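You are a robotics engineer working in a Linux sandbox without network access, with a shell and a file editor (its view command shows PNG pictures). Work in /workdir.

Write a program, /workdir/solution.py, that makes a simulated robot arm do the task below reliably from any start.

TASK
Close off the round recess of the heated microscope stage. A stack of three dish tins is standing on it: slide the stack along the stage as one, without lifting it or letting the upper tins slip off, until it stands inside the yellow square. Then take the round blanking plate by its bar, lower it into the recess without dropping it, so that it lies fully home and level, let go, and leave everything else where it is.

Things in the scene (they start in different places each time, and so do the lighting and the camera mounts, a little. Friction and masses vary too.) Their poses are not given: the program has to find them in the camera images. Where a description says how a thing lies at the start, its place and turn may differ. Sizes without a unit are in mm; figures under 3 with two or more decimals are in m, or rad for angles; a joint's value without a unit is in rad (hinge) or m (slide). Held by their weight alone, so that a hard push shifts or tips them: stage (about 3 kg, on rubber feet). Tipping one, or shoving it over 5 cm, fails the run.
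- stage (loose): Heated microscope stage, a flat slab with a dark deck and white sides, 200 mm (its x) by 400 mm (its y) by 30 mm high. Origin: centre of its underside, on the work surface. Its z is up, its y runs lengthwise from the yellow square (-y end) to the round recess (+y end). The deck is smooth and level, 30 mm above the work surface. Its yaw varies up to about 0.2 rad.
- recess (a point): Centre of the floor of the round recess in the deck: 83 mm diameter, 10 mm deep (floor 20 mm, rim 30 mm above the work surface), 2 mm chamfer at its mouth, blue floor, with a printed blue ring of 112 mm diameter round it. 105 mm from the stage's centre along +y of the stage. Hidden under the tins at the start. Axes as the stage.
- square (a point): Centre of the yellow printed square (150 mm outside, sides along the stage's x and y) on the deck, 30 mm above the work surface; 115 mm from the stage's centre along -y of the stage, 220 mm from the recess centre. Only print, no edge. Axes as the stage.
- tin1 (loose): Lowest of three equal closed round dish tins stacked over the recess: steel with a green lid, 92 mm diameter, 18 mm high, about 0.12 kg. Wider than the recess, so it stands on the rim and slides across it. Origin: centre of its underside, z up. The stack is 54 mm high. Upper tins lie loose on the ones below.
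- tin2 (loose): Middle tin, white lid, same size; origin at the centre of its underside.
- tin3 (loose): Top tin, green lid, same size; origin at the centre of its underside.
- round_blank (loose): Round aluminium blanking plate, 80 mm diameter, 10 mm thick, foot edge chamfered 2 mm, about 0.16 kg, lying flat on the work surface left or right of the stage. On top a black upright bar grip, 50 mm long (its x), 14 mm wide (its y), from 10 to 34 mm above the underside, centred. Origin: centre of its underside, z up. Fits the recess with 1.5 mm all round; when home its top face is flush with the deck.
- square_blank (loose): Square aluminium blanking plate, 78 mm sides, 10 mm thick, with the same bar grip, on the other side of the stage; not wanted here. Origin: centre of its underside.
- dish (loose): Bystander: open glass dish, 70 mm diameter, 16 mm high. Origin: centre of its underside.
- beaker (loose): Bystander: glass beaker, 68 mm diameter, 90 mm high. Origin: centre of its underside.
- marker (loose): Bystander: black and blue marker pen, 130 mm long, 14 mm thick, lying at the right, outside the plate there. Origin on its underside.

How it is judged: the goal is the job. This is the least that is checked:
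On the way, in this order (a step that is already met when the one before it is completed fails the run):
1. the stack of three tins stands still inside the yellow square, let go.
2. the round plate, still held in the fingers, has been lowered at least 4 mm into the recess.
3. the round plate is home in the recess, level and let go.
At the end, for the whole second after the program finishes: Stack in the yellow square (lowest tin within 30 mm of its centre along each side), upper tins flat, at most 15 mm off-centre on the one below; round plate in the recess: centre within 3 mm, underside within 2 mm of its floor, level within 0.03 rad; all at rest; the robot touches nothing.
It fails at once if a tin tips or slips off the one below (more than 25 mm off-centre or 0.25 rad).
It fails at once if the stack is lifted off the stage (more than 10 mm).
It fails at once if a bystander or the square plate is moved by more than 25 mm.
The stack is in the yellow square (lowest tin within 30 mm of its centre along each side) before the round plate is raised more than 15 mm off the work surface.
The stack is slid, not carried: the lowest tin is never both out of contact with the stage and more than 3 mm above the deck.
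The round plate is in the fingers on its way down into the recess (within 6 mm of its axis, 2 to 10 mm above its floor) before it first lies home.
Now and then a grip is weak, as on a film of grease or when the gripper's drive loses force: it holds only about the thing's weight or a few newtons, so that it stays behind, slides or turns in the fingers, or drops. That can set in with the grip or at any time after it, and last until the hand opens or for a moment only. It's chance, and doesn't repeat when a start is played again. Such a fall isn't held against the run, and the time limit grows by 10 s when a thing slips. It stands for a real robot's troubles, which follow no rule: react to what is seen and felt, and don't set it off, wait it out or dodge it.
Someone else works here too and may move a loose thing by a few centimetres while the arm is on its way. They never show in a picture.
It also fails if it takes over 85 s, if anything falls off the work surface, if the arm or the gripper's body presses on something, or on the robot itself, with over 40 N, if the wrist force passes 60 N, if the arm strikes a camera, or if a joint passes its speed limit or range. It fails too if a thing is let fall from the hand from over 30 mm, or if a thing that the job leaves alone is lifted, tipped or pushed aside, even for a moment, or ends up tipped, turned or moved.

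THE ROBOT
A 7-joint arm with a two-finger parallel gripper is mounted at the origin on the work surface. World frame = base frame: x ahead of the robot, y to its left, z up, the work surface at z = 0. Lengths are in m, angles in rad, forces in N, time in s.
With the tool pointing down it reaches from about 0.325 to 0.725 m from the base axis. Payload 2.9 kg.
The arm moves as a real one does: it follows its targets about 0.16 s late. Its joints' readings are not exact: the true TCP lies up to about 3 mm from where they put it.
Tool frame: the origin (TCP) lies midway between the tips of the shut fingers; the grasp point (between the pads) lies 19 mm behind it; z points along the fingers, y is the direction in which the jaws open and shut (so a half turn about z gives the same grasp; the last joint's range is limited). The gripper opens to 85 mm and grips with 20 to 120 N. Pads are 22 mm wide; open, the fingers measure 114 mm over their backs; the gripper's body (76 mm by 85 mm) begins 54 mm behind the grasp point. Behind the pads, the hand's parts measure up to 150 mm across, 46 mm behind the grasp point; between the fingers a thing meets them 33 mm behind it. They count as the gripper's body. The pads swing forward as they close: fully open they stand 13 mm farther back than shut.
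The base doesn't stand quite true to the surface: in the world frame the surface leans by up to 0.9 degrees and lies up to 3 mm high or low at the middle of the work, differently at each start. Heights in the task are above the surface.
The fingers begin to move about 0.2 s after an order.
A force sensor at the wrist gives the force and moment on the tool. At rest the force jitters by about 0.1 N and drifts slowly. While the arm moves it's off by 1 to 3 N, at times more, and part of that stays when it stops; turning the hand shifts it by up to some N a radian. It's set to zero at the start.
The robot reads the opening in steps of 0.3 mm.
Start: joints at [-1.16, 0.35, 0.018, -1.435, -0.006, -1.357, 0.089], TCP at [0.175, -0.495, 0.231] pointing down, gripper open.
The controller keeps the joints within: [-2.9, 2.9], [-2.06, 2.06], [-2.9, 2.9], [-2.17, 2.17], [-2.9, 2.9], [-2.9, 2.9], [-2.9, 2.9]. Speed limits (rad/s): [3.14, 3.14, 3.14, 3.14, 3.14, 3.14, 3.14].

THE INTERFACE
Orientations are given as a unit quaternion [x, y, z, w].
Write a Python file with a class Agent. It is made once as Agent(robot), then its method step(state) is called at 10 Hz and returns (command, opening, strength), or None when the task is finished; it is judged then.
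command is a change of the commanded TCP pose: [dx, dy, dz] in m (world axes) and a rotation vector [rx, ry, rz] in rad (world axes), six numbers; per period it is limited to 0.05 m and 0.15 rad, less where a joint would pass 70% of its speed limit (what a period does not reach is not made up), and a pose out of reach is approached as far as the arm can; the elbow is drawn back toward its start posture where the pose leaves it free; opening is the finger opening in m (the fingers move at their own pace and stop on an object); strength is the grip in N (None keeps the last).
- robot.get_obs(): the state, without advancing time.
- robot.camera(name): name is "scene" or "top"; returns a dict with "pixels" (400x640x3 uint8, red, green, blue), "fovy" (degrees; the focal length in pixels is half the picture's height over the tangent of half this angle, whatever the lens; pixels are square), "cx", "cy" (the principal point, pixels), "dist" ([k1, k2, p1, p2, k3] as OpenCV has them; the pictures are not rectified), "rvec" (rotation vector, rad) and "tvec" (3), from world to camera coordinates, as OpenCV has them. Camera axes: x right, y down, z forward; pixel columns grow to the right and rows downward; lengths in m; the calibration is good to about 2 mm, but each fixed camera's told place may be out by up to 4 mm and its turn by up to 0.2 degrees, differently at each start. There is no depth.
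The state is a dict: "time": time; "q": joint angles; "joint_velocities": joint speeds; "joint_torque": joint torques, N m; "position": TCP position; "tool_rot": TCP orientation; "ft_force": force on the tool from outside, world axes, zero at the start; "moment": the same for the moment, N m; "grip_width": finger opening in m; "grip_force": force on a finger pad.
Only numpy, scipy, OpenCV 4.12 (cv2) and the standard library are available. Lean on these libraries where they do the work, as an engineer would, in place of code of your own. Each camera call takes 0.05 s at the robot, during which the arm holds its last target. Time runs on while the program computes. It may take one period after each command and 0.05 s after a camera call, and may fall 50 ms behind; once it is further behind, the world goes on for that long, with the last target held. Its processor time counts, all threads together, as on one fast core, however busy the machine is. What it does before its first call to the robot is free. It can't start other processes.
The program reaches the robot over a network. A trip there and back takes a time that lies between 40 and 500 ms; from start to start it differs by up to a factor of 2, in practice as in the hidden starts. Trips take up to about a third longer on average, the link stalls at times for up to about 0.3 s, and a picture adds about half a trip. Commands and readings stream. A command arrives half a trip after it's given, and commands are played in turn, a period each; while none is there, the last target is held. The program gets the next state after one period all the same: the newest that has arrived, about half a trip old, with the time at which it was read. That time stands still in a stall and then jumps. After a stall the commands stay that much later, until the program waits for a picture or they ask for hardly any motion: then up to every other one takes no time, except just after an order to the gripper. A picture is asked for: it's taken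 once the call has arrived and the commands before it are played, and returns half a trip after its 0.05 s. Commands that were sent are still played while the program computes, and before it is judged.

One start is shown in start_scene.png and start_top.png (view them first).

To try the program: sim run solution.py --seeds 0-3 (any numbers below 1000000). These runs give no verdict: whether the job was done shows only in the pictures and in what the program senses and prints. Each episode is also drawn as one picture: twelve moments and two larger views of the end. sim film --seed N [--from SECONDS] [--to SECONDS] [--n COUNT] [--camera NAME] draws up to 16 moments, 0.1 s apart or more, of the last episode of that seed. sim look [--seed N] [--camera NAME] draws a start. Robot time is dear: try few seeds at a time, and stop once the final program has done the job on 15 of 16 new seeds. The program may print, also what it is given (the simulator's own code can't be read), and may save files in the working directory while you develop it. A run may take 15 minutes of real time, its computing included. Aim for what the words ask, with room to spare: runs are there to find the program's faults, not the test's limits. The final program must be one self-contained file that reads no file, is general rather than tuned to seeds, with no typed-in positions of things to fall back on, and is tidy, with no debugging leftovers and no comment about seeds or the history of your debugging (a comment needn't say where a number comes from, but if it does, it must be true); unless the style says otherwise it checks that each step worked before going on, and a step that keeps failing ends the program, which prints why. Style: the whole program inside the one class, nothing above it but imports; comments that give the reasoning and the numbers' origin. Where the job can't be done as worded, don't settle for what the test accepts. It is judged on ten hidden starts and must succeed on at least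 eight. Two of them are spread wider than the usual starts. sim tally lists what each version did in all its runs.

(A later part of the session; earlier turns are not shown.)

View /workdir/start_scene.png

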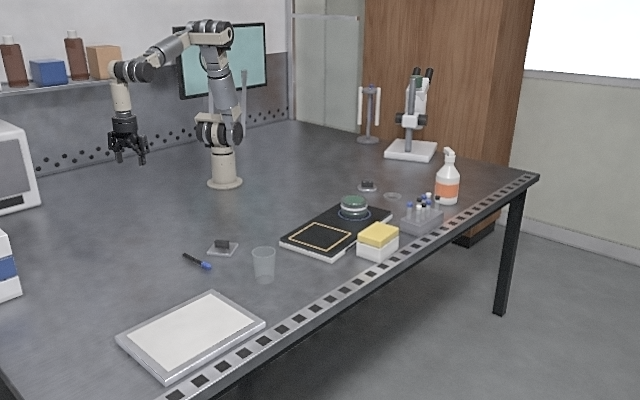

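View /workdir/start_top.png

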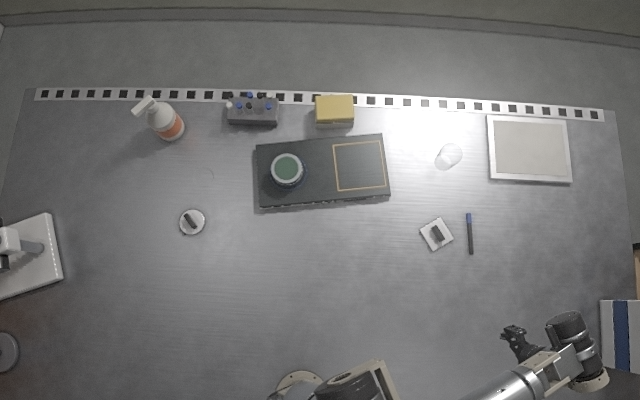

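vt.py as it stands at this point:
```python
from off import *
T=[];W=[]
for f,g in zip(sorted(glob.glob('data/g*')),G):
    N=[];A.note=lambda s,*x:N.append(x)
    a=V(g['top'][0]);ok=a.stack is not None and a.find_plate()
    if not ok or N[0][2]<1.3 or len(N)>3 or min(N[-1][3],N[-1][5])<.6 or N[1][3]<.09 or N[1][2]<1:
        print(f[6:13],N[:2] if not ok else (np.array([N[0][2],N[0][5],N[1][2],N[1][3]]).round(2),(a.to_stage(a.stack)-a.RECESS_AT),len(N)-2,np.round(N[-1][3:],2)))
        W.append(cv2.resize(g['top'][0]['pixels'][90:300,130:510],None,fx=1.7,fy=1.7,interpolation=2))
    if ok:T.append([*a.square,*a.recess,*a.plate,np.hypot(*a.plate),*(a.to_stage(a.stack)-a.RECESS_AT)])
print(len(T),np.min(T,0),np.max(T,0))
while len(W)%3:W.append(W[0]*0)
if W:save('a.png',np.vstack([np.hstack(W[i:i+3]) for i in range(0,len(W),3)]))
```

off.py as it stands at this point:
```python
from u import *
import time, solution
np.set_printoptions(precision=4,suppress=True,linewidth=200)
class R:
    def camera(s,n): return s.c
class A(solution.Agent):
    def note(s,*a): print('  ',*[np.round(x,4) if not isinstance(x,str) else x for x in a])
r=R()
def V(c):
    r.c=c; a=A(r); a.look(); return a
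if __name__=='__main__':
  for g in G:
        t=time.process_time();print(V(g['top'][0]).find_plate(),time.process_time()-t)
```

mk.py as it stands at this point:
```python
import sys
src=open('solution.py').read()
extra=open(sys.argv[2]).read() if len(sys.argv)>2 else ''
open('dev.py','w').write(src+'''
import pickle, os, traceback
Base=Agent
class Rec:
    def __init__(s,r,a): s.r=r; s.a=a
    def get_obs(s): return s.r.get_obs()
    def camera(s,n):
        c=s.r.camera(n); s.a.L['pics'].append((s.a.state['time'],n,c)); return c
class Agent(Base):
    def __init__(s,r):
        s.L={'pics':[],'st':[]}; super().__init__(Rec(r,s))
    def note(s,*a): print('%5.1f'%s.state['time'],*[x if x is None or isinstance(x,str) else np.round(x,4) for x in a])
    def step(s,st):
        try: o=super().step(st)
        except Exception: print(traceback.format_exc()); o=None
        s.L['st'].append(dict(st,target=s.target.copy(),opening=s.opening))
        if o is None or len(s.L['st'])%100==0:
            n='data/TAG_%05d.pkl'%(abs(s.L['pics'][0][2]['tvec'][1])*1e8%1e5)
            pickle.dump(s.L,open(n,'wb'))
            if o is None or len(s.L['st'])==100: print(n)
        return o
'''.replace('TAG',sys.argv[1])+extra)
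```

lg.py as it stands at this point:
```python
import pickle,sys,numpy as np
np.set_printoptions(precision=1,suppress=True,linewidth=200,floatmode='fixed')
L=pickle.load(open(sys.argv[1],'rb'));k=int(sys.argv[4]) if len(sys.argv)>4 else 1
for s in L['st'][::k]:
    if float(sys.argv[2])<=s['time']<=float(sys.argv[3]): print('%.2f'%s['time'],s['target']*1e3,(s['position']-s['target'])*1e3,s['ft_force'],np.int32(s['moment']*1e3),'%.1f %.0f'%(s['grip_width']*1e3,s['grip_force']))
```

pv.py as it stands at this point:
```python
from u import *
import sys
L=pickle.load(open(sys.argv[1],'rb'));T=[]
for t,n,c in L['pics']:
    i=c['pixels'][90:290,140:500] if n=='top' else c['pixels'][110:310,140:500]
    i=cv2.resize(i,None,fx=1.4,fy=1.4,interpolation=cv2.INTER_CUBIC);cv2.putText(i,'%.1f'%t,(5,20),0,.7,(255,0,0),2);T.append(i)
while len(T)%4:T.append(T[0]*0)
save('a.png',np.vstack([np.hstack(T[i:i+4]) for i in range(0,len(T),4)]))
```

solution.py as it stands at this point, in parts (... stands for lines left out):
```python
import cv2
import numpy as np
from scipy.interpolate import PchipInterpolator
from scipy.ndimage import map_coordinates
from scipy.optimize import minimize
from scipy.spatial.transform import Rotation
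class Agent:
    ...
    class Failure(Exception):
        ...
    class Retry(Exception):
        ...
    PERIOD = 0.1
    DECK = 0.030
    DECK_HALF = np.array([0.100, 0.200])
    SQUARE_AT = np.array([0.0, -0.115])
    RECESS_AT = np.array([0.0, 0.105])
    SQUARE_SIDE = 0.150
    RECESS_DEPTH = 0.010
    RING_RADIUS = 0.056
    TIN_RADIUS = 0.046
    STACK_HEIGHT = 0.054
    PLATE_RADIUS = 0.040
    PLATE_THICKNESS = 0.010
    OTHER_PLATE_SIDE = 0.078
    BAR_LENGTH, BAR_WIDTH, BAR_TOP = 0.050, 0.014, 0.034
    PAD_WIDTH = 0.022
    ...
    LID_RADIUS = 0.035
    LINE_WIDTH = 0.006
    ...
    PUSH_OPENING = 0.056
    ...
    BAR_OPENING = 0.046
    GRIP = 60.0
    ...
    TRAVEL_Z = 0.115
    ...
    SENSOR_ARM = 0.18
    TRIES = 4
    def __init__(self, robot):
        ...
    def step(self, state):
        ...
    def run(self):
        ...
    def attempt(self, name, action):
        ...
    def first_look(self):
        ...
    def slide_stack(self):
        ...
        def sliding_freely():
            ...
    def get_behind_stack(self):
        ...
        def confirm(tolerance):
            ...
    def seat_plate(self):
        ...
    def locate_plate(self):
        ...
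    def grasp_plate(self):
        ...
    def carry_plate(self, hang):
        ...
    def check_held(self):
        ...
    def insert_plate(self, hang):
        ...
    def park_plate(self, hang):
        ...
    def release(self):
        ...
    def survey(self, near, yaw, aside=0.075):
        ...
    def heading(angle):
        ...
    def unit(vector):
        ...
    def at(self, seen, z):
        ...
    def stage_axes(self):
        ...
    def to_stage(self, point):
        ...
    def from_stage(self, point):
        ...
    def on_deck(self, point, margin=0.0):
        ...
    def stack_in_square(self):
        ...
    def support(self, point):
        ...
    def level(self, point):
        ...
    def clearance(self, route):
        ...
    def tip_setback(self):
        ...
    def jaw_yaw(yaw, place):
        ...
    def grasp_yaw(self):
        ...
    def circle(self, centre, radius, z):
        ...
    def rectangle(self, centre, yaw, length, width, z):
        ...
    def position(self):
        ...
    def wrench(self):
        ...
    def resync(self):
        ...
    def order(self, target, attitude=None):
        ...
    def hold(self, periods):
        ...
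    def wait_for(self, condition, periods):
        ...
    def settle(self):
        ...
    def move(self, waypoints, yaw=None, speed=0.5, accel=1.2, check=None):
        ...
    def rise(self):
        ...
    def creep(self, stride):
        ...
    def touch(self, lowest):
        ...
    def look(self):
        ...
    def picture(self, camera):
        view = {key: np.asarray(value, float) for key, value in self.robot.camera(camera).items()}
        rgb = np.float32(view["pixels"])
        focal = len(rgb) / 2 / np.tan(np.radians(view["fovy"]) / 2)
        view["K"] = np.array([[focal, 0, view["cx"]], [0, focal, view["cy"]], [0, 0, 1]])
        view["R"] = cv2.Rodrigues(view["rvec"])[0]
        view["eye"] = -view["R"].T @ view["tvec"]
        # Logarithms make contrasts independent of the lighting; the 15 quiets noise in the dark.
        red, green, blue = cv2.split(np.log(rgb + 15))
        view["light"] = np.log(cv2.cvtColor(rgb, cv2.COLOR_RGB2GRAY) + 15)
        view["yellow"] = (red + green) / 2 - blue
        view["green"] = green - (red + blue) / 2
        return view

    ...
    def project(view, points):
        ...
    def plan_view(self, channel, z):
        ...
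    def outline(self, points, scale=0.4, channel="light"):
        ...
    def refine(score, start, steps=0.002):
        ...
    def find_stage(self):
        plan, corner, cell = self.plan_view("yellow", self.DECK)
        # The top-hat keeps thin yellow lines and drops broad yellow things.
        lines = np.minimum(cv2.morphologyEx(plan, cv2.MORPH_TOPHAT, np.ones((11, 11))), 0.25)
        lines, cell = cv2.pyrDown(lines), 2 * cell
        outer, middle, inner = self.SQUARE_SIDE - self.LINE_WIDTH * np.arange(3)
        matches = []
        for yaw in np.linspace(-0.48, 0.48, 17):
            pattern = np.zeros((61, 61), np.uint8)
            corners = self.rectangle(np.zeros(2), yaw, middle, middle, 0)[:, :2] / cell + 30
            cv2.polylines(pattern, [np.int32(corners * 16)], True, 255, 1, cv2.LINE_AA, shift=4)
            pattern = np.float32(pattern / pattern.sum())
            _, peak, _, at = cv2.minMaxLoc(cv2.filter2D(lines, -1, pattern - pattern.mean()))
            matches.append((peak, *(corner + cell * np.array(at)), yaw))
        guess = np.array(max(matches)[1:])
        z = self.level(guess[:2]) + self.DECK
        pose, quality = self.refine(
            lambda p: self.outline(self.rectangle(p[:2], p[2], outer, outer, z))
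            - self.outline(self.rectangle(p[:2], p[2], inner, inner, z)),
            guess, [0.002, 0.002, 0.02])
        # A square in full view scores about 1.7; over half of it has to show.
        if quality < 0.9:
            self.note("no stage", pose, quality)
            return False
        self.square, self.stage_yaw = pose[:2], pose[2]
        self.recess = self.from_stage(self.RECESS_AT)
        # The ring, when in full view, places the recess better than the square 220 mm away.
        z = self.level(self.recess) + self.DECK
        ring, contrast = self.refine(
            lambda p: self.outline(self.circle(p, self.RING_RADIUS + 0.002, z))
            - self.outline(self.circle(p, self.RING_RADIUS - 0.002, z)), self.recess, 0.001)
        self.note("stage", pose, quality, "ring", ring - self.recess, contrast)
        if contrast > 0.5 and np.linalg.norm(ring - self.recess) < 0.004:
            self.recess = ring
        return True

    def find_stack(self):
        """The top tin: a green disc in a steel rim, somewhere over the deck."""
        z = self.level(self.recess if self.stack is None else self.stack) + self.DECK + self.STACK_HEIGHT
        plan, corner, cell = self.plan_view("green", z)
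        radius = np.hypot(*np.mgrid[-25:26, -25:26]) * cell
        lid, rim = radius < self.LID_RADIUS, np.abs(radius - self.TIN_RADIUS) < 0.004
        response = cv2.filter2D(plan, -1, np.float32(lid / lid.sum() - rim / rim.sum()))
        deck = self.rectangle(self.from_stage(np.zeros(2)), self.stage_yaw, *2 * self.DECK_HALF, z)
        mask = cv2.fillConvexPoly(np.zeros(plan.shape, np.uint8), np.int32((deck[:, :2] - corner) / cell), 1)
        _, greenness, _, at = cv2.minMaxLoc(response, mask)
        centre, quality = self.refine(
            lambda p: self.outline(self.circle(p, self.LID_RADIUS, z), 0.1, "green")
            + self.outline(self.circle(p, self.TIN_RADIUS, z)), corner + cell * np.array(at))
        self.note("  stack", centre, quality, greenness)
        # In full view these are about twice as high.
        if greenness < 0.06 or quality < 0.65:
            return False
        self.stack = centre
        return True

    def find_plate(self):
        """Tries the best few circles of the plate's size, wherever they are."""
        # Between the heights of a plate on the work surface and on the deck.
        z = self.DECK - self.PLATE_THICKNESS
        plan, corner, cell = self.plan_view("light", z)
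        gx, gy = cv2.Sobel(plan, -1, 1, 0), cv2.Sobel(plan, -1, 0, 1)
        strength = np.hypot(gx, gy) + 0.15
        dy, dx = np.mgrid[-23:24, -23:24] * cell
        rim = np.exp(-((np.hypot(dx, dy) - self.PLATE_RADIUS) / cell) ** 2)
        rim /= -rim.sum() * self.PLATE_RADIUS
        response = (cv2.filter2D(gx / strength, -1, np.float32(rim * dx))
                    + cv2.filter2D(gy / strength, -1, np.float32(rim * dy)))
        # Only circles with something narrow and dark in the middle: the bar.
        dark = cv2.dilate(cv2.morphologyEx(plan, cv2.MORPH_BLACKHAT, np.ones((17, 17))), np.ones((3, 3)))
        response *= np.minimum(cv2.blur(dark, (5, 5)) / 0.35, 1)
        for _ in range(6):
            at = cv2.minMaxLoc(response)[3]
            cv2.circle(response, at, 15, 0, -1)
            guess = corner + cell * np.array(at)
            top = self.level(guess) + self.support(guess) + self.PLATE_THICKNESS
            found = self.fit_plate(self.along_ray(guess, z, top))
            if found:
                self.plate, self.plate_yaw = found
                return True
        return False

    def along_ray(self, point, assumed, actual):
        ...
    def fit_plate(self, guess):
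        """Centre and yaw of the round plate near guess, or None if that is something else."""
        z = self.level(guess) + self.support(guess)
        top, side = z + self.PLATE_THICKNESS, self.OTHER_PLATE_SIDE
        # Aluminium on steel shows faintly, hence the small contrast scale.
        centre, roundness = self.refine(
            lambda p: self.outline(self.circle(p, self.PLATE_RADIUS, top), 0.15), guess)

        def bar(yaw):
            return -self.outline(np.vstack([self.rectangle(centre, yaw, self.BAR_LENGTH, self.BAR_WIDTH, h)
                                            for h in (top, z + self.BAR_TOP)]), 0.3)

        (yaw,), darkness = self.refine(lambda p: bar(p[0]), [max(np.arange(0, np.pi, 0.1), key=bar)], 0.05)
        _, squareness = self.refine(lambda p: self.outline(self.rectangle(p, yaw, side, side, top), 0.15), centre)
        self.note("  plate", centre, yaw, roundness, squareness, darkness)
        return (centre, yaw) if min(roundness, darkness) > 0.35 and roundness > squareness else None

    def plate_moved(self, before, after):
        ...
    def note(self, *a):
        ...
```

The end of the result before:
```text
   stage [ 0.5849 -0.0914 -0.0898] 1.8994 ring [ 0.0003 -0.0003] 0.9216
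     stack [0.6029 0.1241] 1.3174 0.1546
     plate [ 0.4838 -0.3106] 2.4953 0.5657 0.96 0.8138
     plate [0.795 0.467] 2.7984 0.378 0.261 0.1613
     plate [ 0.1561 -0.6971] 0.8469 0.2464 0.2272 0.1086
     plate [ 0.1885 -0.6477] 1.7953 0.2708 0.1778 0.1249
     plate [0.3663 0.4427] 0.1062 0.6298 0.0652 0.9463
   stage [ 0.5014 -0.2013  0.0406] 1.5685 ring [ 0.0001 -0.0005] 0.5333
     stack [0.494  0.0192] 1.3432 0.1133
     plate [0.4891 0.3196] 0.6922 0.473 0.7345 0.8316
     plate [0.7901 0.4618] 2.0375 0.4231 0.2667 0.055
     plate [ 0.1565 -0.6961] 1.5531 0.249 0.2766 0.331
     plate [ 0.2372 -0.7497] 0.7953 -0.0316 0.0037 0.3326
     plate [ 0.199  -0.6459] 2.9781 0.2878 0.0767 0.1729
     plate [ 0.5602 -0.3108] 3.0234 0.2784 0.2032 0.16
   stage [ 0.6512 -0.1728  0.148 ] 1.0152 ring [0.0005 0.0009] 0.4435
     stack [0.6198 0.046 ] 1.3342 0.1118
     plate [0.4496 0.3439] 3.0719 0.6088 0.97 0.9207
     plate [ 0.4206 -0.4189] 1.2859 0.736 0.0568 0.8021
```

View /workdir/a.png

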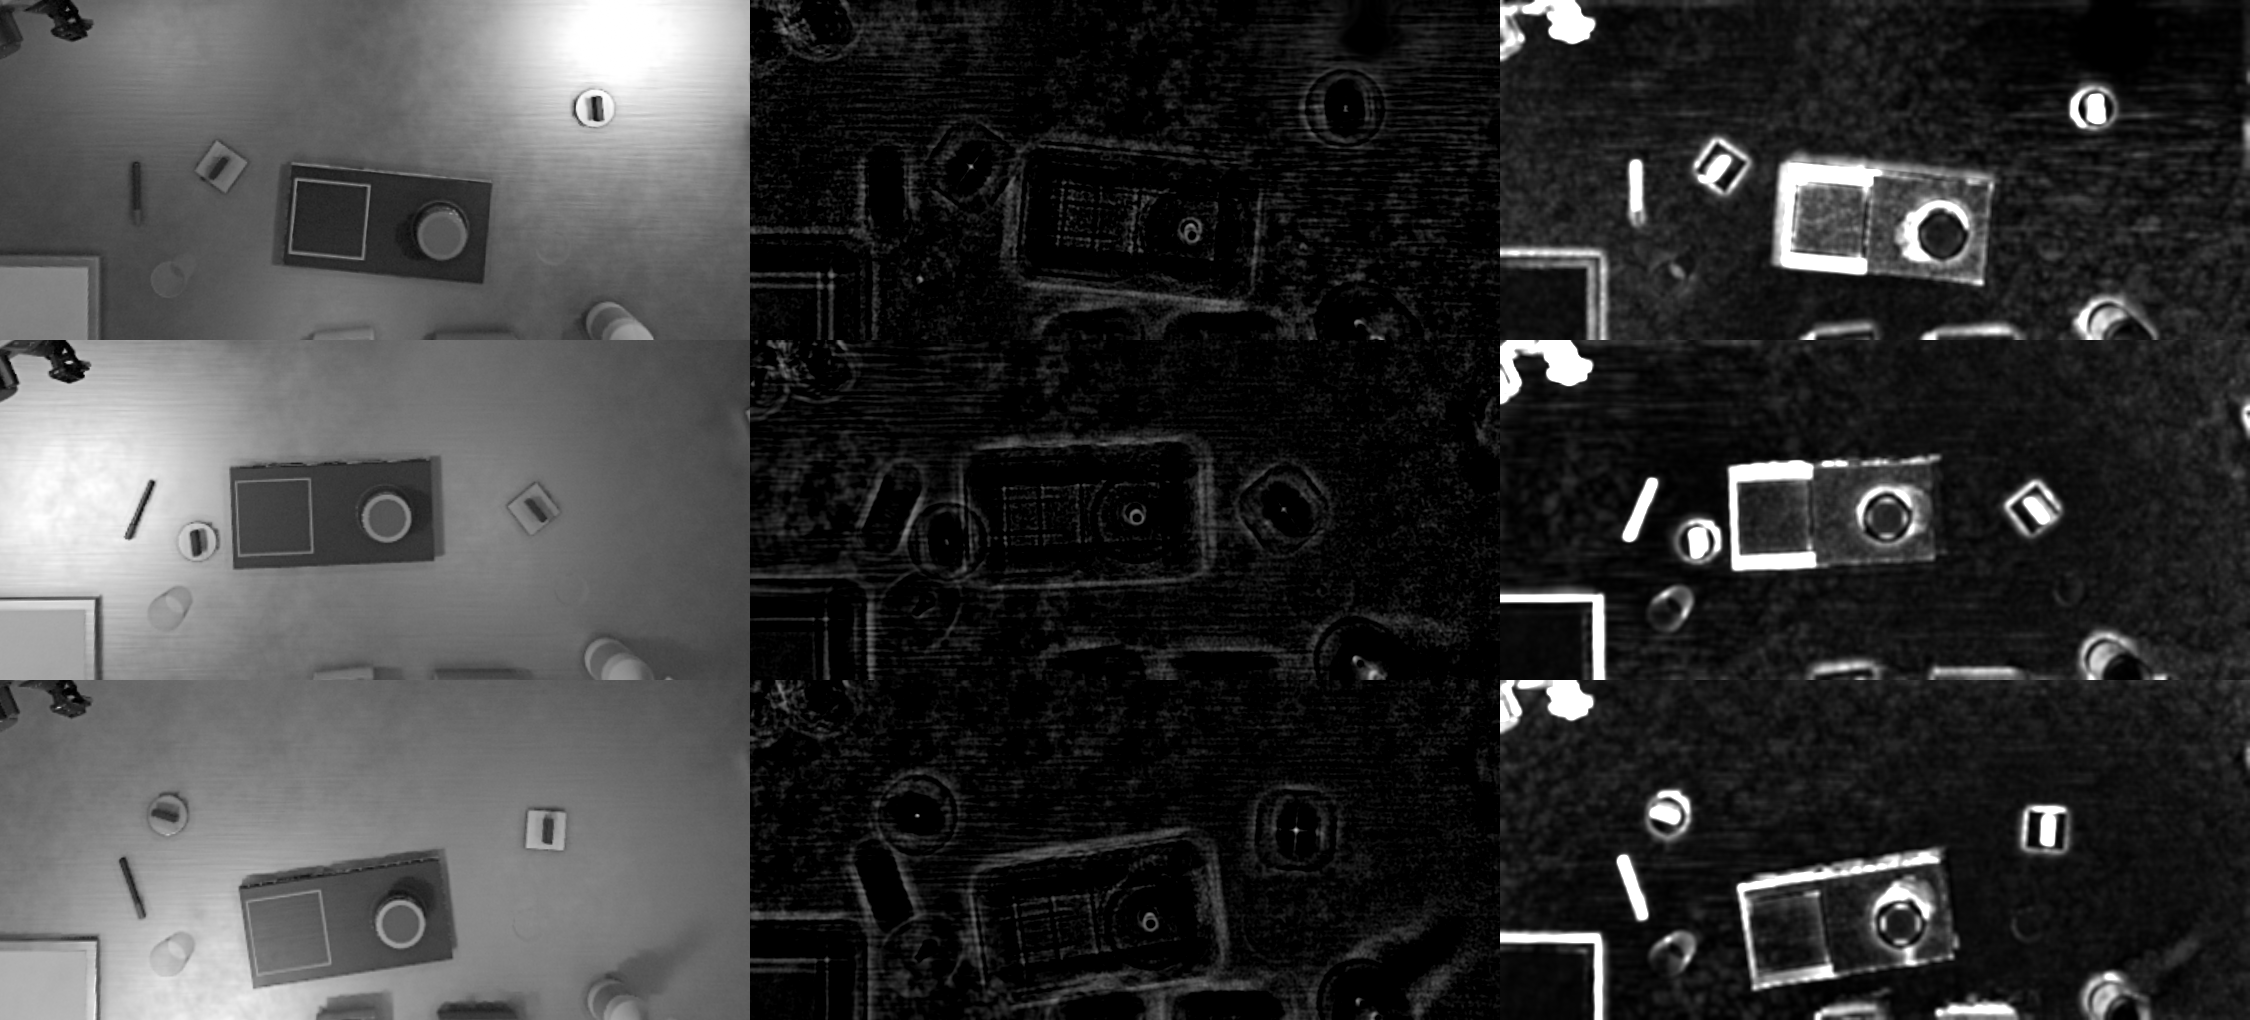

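```bash
cd /workdir; cat > ed.py <<'E'
s=open('solution.py').read()
def rep(a,b):
    global s
    assert s.count(a)==1,a
    s=s.replace(a,b); open('solution.py','w').write(s)
def cut(a,z,b):
    i=s.index(a); rep(s[i:s.index(z,i)],b)
E
python3 - <<'E'
from ed import *
cut("        strength = np.hypot(gx","        # Only circles with",'''        strength = gx ** 2 + gy ** 2 + 0.03
        dy, dx = np.mgrid[-24:25, -24:25] * cell
        rim = np.exp(-((np.hypot(dx, dy) - self.PLATE_RADIUS) / 0.003) ** 2)
        rim, angle = rim / rim.sum(), 2 * np.arctan2(dy, dx)
        # Doubled angles count an edge of either sign: the rim may show only as a thin dark line.
        response = (cv2.filter2D((gx ** 2 - gy ** 2) / strength, -1, np.float32(rim * np.cos(angle)))
                    + cv2.filter2D(2 * gx * gy / strength, -1, np.float32(rim * np.sin(angle))))
''')
cut("        # Aluminium on steel","        def bar(yaw)",'''
        def rim(centre):
            # Aluminium on steel shows faintly, hence the small contrast scale.
            return self.outline(self.circle(centre, self.PLATE_RADIUS, top), 0.15)

        starts = guess + 0.0015 * np.mgrid[-2:3, -2:3].reshape(2, -1).T
        centre, roundness = self.refine(rim, max(starts, key=rim), 0.001)

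''')
cut("        pose, quality = self.refine(\n            lambda p: self.outline(self.rect","            self.note(\"no stage",'''
        def line(p, scale=0.4):
            return (self.outline(self.rectangle(p[:2], p[2], outer, outer, z), scale, "red")
                    - self.outline(self.rectangle(p[:2], p[2], inner, inner, z), scale, "red")) / 2

        pose, _ = self.refine(line, guess, [0.002, 0.002, 0.02])
        # At a scale below the line's contrast in glare, the score is the share of it that shows.
        quality = line(pose, 0.08)
        if quality < 0.55:
''')
rep('''        view["yellow"] =''','''        view["red"] = red
        view["yellow"] =''')
rep('''        # In full view these are about twice as high.
        if greenness < 0.06 or quality < 0.65:''','''        # In full view these are at least about twice as high, even in glare.
        if greenness < 0.04 or quality < 0.55:''')
E
sed -i 's/N\[0\]\[2\]<1.3/N[0][2]<.95/' vt.py; python3 vt.py; python3 - <<'E'
from off import *
T=[]
for f in ['b_00919','b_03010','b_72986','a_28836']:
    c=[c for t,n,c in pickle.load(open('data/%s.pkl'%f,'rb'))['pics'] if n=='top'][-1];a=V(c);p=a.recess;a.find_plate();print(a.plate-p)
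    T.append(ortho(c,.03,p[0]-.07,p[0]+.07,p[1]-.07,p[1]+.07,.0003)[:460,:460])
save('b.png',np.hstack(T))
E
cat > go.sh <<'E'
python3 mk.py $1 $3; sim run dev.py --seeds $2 > log_$1.txt; grep -vE ' stage \[|  stack \[|  plate \[|resync|drawn' log_$1.txt | sed 's/peaks (.*limit): //' | awk '!(/data\//&&s[$0]++)'
E
sh go.sh c 5-9;sh go.sh c1 1
```

View /workdir/b.png

```text
9_47725 (array([0.94, 0.33, 1.41, 0.12]), array([-0.001,  0.   ]), 1, array([0.78, 0.08, 0.85]))
9_76083 (array([1.  , 0.17, 1.1 , 0.08]), array([-0.0001, -0.0005]), 1, array([0.92, 0.08, 0.79]))
9_78483 (array([1.  , 0.53, 1.34, 0.11]), array([0.0016, 0.0007]), 1, array([ 0.52, -0.04,  0.92]))
9_81804 (array([0.92, 0.14, 1.19, 0.1 ]), array([0.0018, 0.0008]), 1, array([0.96, 0.24, 0.81]))
9_89810 (array([1.  , 0.53, 1.27, 0.13]), array([-0.0008, -0.0009]), 1, array([0.88, 0.16, 0.55]))
9_95039 (array([0.85, 0.56, 1.3 , 0.11]), array([ 0.0016, -0.003 ]), 1, array([0.83, 0.11, 0.84]))
9_96441 (array([1.  , 0.19, 1.24, 0.08]), array([-0.0005,  0.0005]), 1, array([0.87, 0.17, 0.78]))
40 [ 0.4345 -0.2376  0.4619 -0.0179  0.3663 -0.4561  0.4583 -0.0053 -0.0044] [0.6829 0.0046 0.6806 0.2207 0.6186 0.4427 0.7011 0.0028 0.0052]
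   stage [ 0.4989 -0.1215 -0.1636] 1.0 ring [0.0005 0.0004] 0.817
     stack [ 0.5035 -0.1209] 1.2911 0.1332
     plate [0.5336 0.0976] 0.525 0.999 0.3527 0.8308
[-0.0016  0.0016]
   stage [ 0.6323 -0.2311  0.0332] 1.0 ring [0.0004 0.0005] 0.8265
     stack [ 0.6323 -0.2345] 1.3257 0.1355
     plate [ 0.6238 -0.009 ] 0.5953 0.9898 0.3938 0.736
[-0.0016  0.0017]
   stage [ 0.6406 -0.2241 -0.1694] 0.9999 ring [-0.0001  0.0001] 0.6931
     stack [ 0.6392 -0.2276] 1.2854 0.1163
     plate [ 0.6783 -0.0073] 3.0969 0.9993 0.3117 0.7615
[ 0.0007 -0.0002]
   stage [ 0.5373 -0.0341 -0.197 ] 1.0 ring [0.0002 0.0014] 1.1461
     stack [ 0.535  -0.0355] 1.4116 0.133
     plate [0.579 0.183] 0.8688 0.9997 0.3976 0.7604
[-0.0016 -0.0001]
seed 5: ran (39.49 s, 0.55 s of it while the program computed)
  {'wrist_N': 17.2, 'joint_speed': 0.65}
  printed:
      7.7 deck level 0.0009
    data/c_55149.pkl
     18.9 offset [0.0014 0.0032] stack err [-0.001  -0.0021]
     21.3 match 0.9751 0.9751
     24.3 plate level 0.0045 0.0036
     26.2 grip 0.0128 62.2228 0.0123
     34.9 ins 0.0093 [ 1.8418 -1.9513  7.0674] [-0.002   0.0285] [ 0.0014 -0.0004]
     37.8 final [-0.0017 -0.0003] [-0.0011 -0.0021]
    Done: the stack is in the square and the round plate is home.
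seed 6: ran (39.97 s, 0.53 s of it while the program computed)
  {'wrist_N': 14.31, 'joint_speed': 0.68}
  printed:
      8.1 deck level 0.0009
    data/c_59844.pkl
     19.7 offset [0.0045 0.0032] stack err [-0.0047 -0.0024]
     22.2 match 0.9888 0.9888
     25.3 plate level 0.004 0.0032
     27.1 grip 0.0125 63.4399 0.0123
     35.2 ins 0.0097 [-3.8445 -1.5744  6.2072] [0.0043 0.0145] [-0.0013 -0.0007]
     38.3 final [0.001  0.0007] [-0.0046 -0.0024]
    Done: the stack is in the square and the round plate is home.
seed 7: ran (46.95 s, 0.6 s of it while the program computed)
  {'wrist_N': 21.18, 'joint_speed': 0.28}
  printed:
      7.8 deck level 0.0032
    data/c_38780.pkl
     18.5 offset [0.0037 0.0027] stack err [-0.0039 -0.0019]
     20.6 match 0.9855 0.9855
     23.8 plate level 0.0045 0.0014
     25.3 grip 0.014 11.9361 0.0071
    26.2 s, seating the plate: no firm grip on the bar
     30.5 match 0.9846 0.9846
     33.8 plate level 0.0045 0.0003
     35.3 grip 0.0128 69.989 0.0071
     42.0 ins 0.0077 [-2.5167 -1.4626  2.7781] [-0.0365 -0.0173] [-0.0018 -0.001 ]
     42.0 ins 0.0077 [-2.8632 -1.2115  4.6574] [-0.0253 -0.0186] [-0.0021 -0.0012]
     45.2 final [-0.0008  0.0004] [-0.0037 -0.0019]
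    Done: the stack is in the square and the round plate is home.
seed 8: ran (43.18 s, 0.55 s of it while the program computed)
  {'wrist_N': 16.09, 'joint_speed': 0.6}; upsets: ['round_blank was moved 16 mm at 18.7 s']
  printed:
      8.6 deck level -0.0011
    data/c_42469.pkl
     20.9 offset [-0.0015  0.0023] stack err [ 0.0011 -0.0022]
     23.5 match 0.9145 0.9145
     28.0 plate level -0.0008 0.0003
     30.1 grip 0.0125 62.8698 0.0141
     38.5 ins 0.0095 [ 0.3203 -0.2042  3.2757] [-0.0321  0.0027] [0. 0.]
     38.6 ins 0.0096 [ 0.339  -0.0319  8.8229] [-0.0174 -0.0013] [0. 0.]
     41.5 final [-0.0017 -0.0001] [ 0.0005 -0.0024]
    Done: the stack is in the square and the round plate is home.
seed 9: ran (38.67 s, 0.4 s of it while the program computed)
  {'wrist_N': 13.03, 'joint_speed': 0.41}; upsets: ['round_blank was moved 22 mm at 17.7 s']
  printed:
      8.3 deck level -0.0037
    data/c_25560.pkl
     19.2 offset [-0.0059  0.0002] stack err [ 0.006  -0.0001]
     21.4 match 0.9977 0.9977
     24.3 plate level 0.0003 0.0039
     26.1 grip 0.0128 62.7192 0.0121
     33.8 ins 0.01 [-1.8148  0.1142  6.7975] [-0.0371 -0.0059] [0. 0.]
     37.1 final [ 0.0008 -0.0016] [0.0062 0.0001]
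    Done: the stack is in the square and the round plate is home.
5 run
seed 1: ran (44.82 s, 0.47 s of it while the program computed)
  {'wrist_N': 15.57, 'joint_speed': 0.42}
  printed:
      7.7 deck level -0.001
    data/c1_84383.pkl
     20.3 offset [ 0.0026 -0.0059] stack err [-0.0025  0.0069]
     23.2 match 0.9923 0.9923
     26.6 plate level -0.0018 -0.0008
     28.2 grip 0.0128 69.4044 0.0072
     36.9 ins 0.007 [0.279  1.2543 2.8859] [-0.023 -0.01 ] [0. 0.]
     37.0 ins 0.0071 [0.0497 1.5522 6.9007] [-0.0351 -0.0123] [0. 0.]
     43.1 final [-0.0017 -0.001 ] [-0.0026  0.0069]
    Done: the stack is in the square and the round plate is home.
1 run
```

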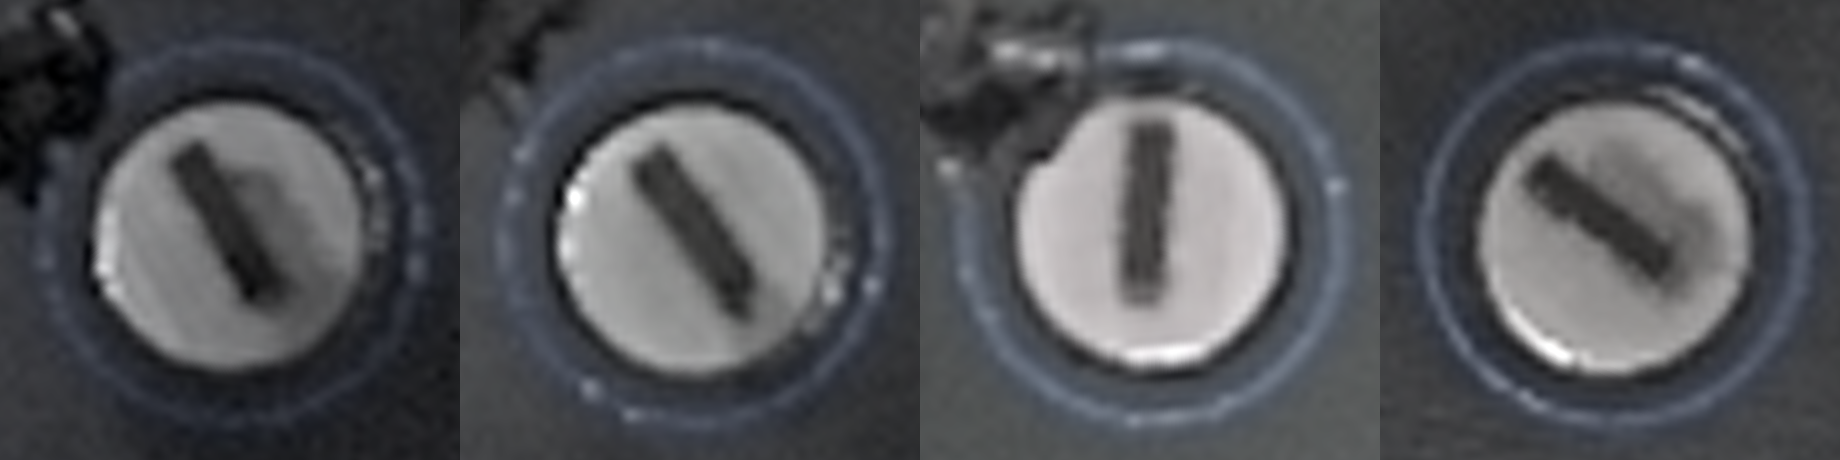

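```bash
cd /workdir; python3 lg.py data/c_38780.pkl 23.4 26.3; python3 lg.py data/c_55149.pkl 24 26.3; grep -h resync log_c*.txt; python3 - <<'E'
from off import *
for f in sorted(glob.glob('data/c*')):
    S=pickle.load(open(f,'rb'))['st'];v=np.abs([s['joint_velocities'] for s in S]);i=v.max(1).argmax();q=np.array([s['q'] for s in S])
    print(f,S[i]['time'],v[i].round(1),np.abs(q).max(0).round(2))
E
python3 pv.py data/c1_84383.pkl
```

View /workdir/a.png

```text
23.49 [621.3 318.6   9.3] [ 0.3 -1.4  3.1] [-0.9 -0.1 -0.3] [-8 33  6] 46.0 0
23.59 [621.3 318.6   8.3] [ 0.3 -1.4  3.4] [-1.1 -0.2  1.2] [-11 102  11] 46.0 1
23.68 [621.3 318.6  11.7] [ 0.3 -1.4  0.0] [-1.2  0.1  5.5] [ 71 161   7] 46.0 3
23.78 [621.1 318.4  14.6] [ 0.5 -1.2 -3.0] [-2.8 -0.6  9.7] [-12 502  -3] 46.0 5
23.89 [620.9 318.2  17.5] [ 0.8 -1.0 -5.9] [-3.4 -0.9 11.3] [-68 641   9] 46.0 6
23.99 [620.9 318.2  17.5] [ 0.8 -0.9 -5.9] [-3.4 -0.9 11.3] [-57 630   4] 46.0 6
24.09 [620.9 318.2  17.5] [ 0.7 -0.9 -5.9] [-1.6  0.1 10.3] [108 276   4] 46.0 5
24.18 [620.9 318.2  17.5] [ 0.7 -1.0 -5.9] [-1.0  0.5  9.8] [178 150   2] 46.0 5
24.29 [620.9 318.2  17.5] [ 0.7 -1.0 -5.9] [-0.4  0.9  9.3] [242   3  -3] 46.0 5
24.38 [620.9 318.2  17.5] [ 0.7 -1.0 -5.9] [0.1 1.0 9.1] [280 -55   3] 46.0 5
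24.48 [621.6 317.2  11.6] [0.0 0.0 0.0] [0.2 1.2 8.8] [ 309 -104   10] 46.0 5
24.59 [621.6 317.2  11.6] [ 0.0 -0.0 -0.0] [0.3 1.3 8.9] [ 319 -112  -10] 46.0 5
24.69 [621.6 317.2  11.6] [ 0.0 -0.0 -0.0] [0.4 1.2 9.0] [ 312 -137   -4] 46.0 5
24.79 [621.6 317.2  11.6] [ 0.0 -0.0 -0.0] [0.5 1.3 8.9] [ 319 -119   -4] 46.0 5
24.89 [621.6 317.2  11.6] [-0.4 -0.4  1.5] [-1.8  0.9 15.8] [314 292  15] 33.0 8
24.98 [621.6 317.2  11.6] [-0.5 -0.6  2.4] [-0.5  0.2 17.1] [142 232  -7] 19.0 10
25.09 [621.6 317.2  11.6] [-1.1 -0.7  2.6] [-3.1  0.5 14.8] [179 402   4] 13.4 51
25.19 [621.6 317.2  11.6] [-1.1 -0.7  2.5] [-2.4  0.2 16.0] [136 256  10] 14.0 13
25.29 [620.5 316.5  14.2] [0.0 0.0 0.0] [-2.6  0.7 16.0] [203 292  14] 14.0 12
25.39 [620.5 316.5  14.2] [ 0.0 -0.0  0.0] [-2.8  0.9 16.1] [275 352  13] 14.0 12
25.49 [620.5 316.5  14.2] [-0.0  0.0  0.0] [-1.8  0.8 13.4] [231 182   5] 14.0 10
25.59 [620.5 316.5  14.2] [-0.0 -0.2  0.1] [-1.2  0.3  7.1] [152  94   4] 14.0 7
25.69 [620.5 316.5  14.2] [-0.0 -0.1  0.2] [-1.0  0.1  7.0] [117  86   2] 14.0 7
25.79 [620.5 316.5  14.2] [ 0.0 -0.1  0.2] [-1.0  0.2  6.8] [106  79  12] 14.0 10
25.88 [620.5 316.5  14.2] [-0.0 -0.1  0.2] [-0.9  0.1  6.8] [104  72   1] 14.0 11
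25.99 [620.5 316.5  14.2] [ 0.0 -0.1  0.2] [-1.0  0.2  6.7] [98 75 26] 14.0 11
26.07 [620.5 316.5  14.2] [ 0.3 -0.5 -0.2] [-0.4 -0.4  3.1] [ 47 -61   7] 24.7 2
26.19 [620.5 316.5  17.6] [-1.2 -1.2 -4.3] [-1.1 -0.3 -0.5] [-11  52  -4] 42.2 0
26.28 [620.5 316.5  26.9] [ -1.0  -0.9 -11.7] [-1.4 -0.1 -0.0] [ 4 51  1] 46.0 0
24.02 [366.8 445.3   9.1] [ 0.7 -0.9  3.3] [-0.2 -0.7  0.1] [-29  14  22] 46.0 0
24.10 [366.8 445.3   8.1] [ 0.8 -0.9  3.6] [-0.4 -1.2  2.7] [-31  76  32] 46.0 1
24.22 [366.8 445.3  11.7] [ 0.9 -0.8  0.0] [-1.1 -1.0  8.3] [107 199  20] 46.0 4
24.32 [366.7 444.6  14.6] [ 1.1 -0.1 -3.0] [-2.3 -2.6 13.7] [-61 459  61] 46.0 7
24.43 [366.6 443.9  17.5] [ 1.2  0.7 -6.0] [-3.2 -3.5 16.9] [-152  641   63] 46.0 8
24.52 [366.6 443.9  17.5] [ 1.4  0.8 -5.9] [-2.6 -2.6 15.8] [-16 536  63] 46.0 8
24.62 [366.6 443.9  17.5] [ 1.4  0.7 -5.9] [-2.2 -1.9 15.2] [124 456  54] 46.0 8
24.73 [366.6 443.9  17.5] [ 1.4  0.7 -5.8] [-0.8 -0.6  4.3] [120 142  19] 46.0 2
24.82 [366.6 443.9  17.5] [ 0.8  0.0 -5.7] [0.5 0.2 1.2] [132 -49   5] 46.0 1
24.93 [366.6 443.9  17.5] [ 0.1 -1.7 -5.0] [-0.0 -0.5 -0.5] [-24 -12  17] 46.0 0
25.02 [366.6 443.9  17.5] [ 0.3 -1.5 -3.5] [-0.0 -0.4  0.1] [-9 20 20] 46.0 0
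25.12 [366.6 443.9  17.5] [ 0.4 -1.2 -2.2] [ 0.3 -0.4  0.3] [-21  -8  -4] 46.0 0
25.23 [366.6 443.9  17.5] [ 0.7 -1.1 -1.4] [ 0.2 -0.6 -0.2] [-37  -9   2] 46.0 0
25.32 [366.6 443.9  17.5] [ 0.7 -1.0 -1.0] [-0.0 -0.5 -0.2] [-28   4  15] 46.0 0
25.42 [366.6 443.9  17.5] [ 0.7 -0.9 -0.7] [-0.1 -0.4 -0.0] [-21   9  17] 46.0 0
25.52 [366.6 443.9  17.5] [ 0.7 -0.9 -0.6] [-0.0 -0.4 -0.3] [-42   4  13] 46.0 0
25.62 [366.6 443.9  17.5] [ 0.7 -0.9 -0.5] [-0.1 -0.4 -0.1] [-43  10  -1] 46.0 0
25.73 [366.6 443.9  17.5] [ 0.8 -0.8 -0.5] [ 0.1 -0.3 -0.1] [-25   9   9] 46.0 0
25.82 [366.6 443.9  17.5] [ 0.8 -0.8 -0.5] [-0.0 -0.5 -0.1] [-22   4  12] 35.3 0
25.93 [366.6 443.9  17.5] [ 0.8 -0.8 -0.5] [-0.0 -0.3 -0.2] [-29   7  17] 20.2 0
26.01 [366.6 443.9  17.5] [ 1.0 -0.7  0.1] [ 1.2  0.1 -1.7] [  50 -131    8] 12.8 62
26.12 [366.6 443.9  17.5] [ 1.0 -0.8 -0.0] [-0.1 -0.9  1.4] [-35  25  29] 12.8 62
26.22 [366.6 443.9  18.9] [ 0.9 -0.8 -1.4] [ 0.1 -0.9  1.9] [-34  17  24] 12.8 62
      3.9 resync [-0.0035 -0.0044  0.0029] [ 0.004  -0.0019 -0.0056]
     18.9 resync [-0.0005  0.0018  0.0003] [ 0.0016 -0.0023  0.0005]
     30.6 resync [ 0.0014 -0.0008 -0.0007] [-0.001  -0.0003 -0.0015]
     19.7 resync [-0.0002  0.0003 -0.0018] [-0.0048  0.0031  0.0013]
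     23.5 resync [0.0001 0.0003 0.0021] [ 0.0034 -0.0018  0.0004]
      3.8 resync [-0.0044 -0.0052  0.0031] [ 0.0051 -0.0075 -0.0053]
     20.6 resync [-0.0002  0.0016  0.0004] [ 0.002  -0.0002  0.0011]
     24.5 resync [ 0.0007 -0.001  -0.0059] [-0.0011  0.0011 -0.0021]
     28.3 resync [-0.0005  0.0001  0.0054] [ 0.0009 -0.0004  0.0006]
     30.5 resync [-0.001   0.002   0.0001] [0.0005 0.     0.0027]
     31.9 resync [ 0.001  -0.002   0.0001] [-0.0003 -0.0002 -0.0031]
     34.5 resync [ 0.0007 -0.0023 -0.0059] [-0.0017  0.0017 -0.001 ]
     38.4 resync [-0.0009  0.0026  0.0057] [ 0.0016 -0.0008  0.0017]
     23.5 resync [-0.0011  0.001  -0.0027] [0.003  0.0066 0.0015]
     25.2 resync [ 0.0005 -0.0001  0.0016] [-0.0014 -0.0025  0.0002]
     34.8 resync [ 0.0005 -0.0004  0.0014] [-0.0023 -0.0026  0.0014]
      3.9 resync [-0.0016  0.0035  0.0028] [-0.0041  0.0024  0.0058]
      6.0 resync [-0.0007 -0.0031 -0.0013] [-0.0003  0.0022 -0.0041]
      9.4 resync [0.0014 0.0003 0.0009] [ 0.0008 -0.0028 -0.001 ]
     19.2 resync [-0.0017 -0.0025  0.0016] [-0.0007 -0.0019 -0.0047]
     21.4 resync [ 0.0017  0.002  -0.0009] [-0.      0.0016  0.0055]
      3.8 resync [ 0.0006 -0.0028  0.0055] [0.0084 0.0005 0.0021]
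     27.3 resync [ 0.0002  0.0009 -0.0058] [-0.003   0.0008  0.009 ]
     33.4 resync [ 0.0001 -0.0003  0.0057] [ 0.0003 -0.0013 -0.0104]
data/c1_84383.pkl 40.7917 [0.1 0.  0.2 0.  0.1 0.  1.3] [1.16 0.84 0.59 2.01 0.3  1.36 2.06]
data/c_25560.pkl 1.7 [0.8 0.2 0.3 0.  0.1 0.2 1.3] [1.16 0.88 0.32 1.78 0.21 1.36 1.85]
data/c_38780.pkl 17.1667 [0.5 0.3 0.2 0.5 0.1 0.2 0.9] [1.16 0.92 0.55 2.04 0.22 1.36 1.47]
data/c_42469.pkl 18.8833 [0.3 0.2 0.2 0.2 0.1 0.1 0.9] [1.16 0.73 0.55 2.1  0.26 1.36 1.71]
data/c_55149.pkl 17.525 [1.  0.  0.1 0.  0.  0.  2. ] [1.16 0.77 0.56 1.9  0.33 1.36 1.46]
data/c_59844.pkl 17.9 [0.9 0.1 0.2 0.2 0.1 0.1 2.1] [1.16 0.92 0.61 1.87 0.43 1.4  1.39]
```

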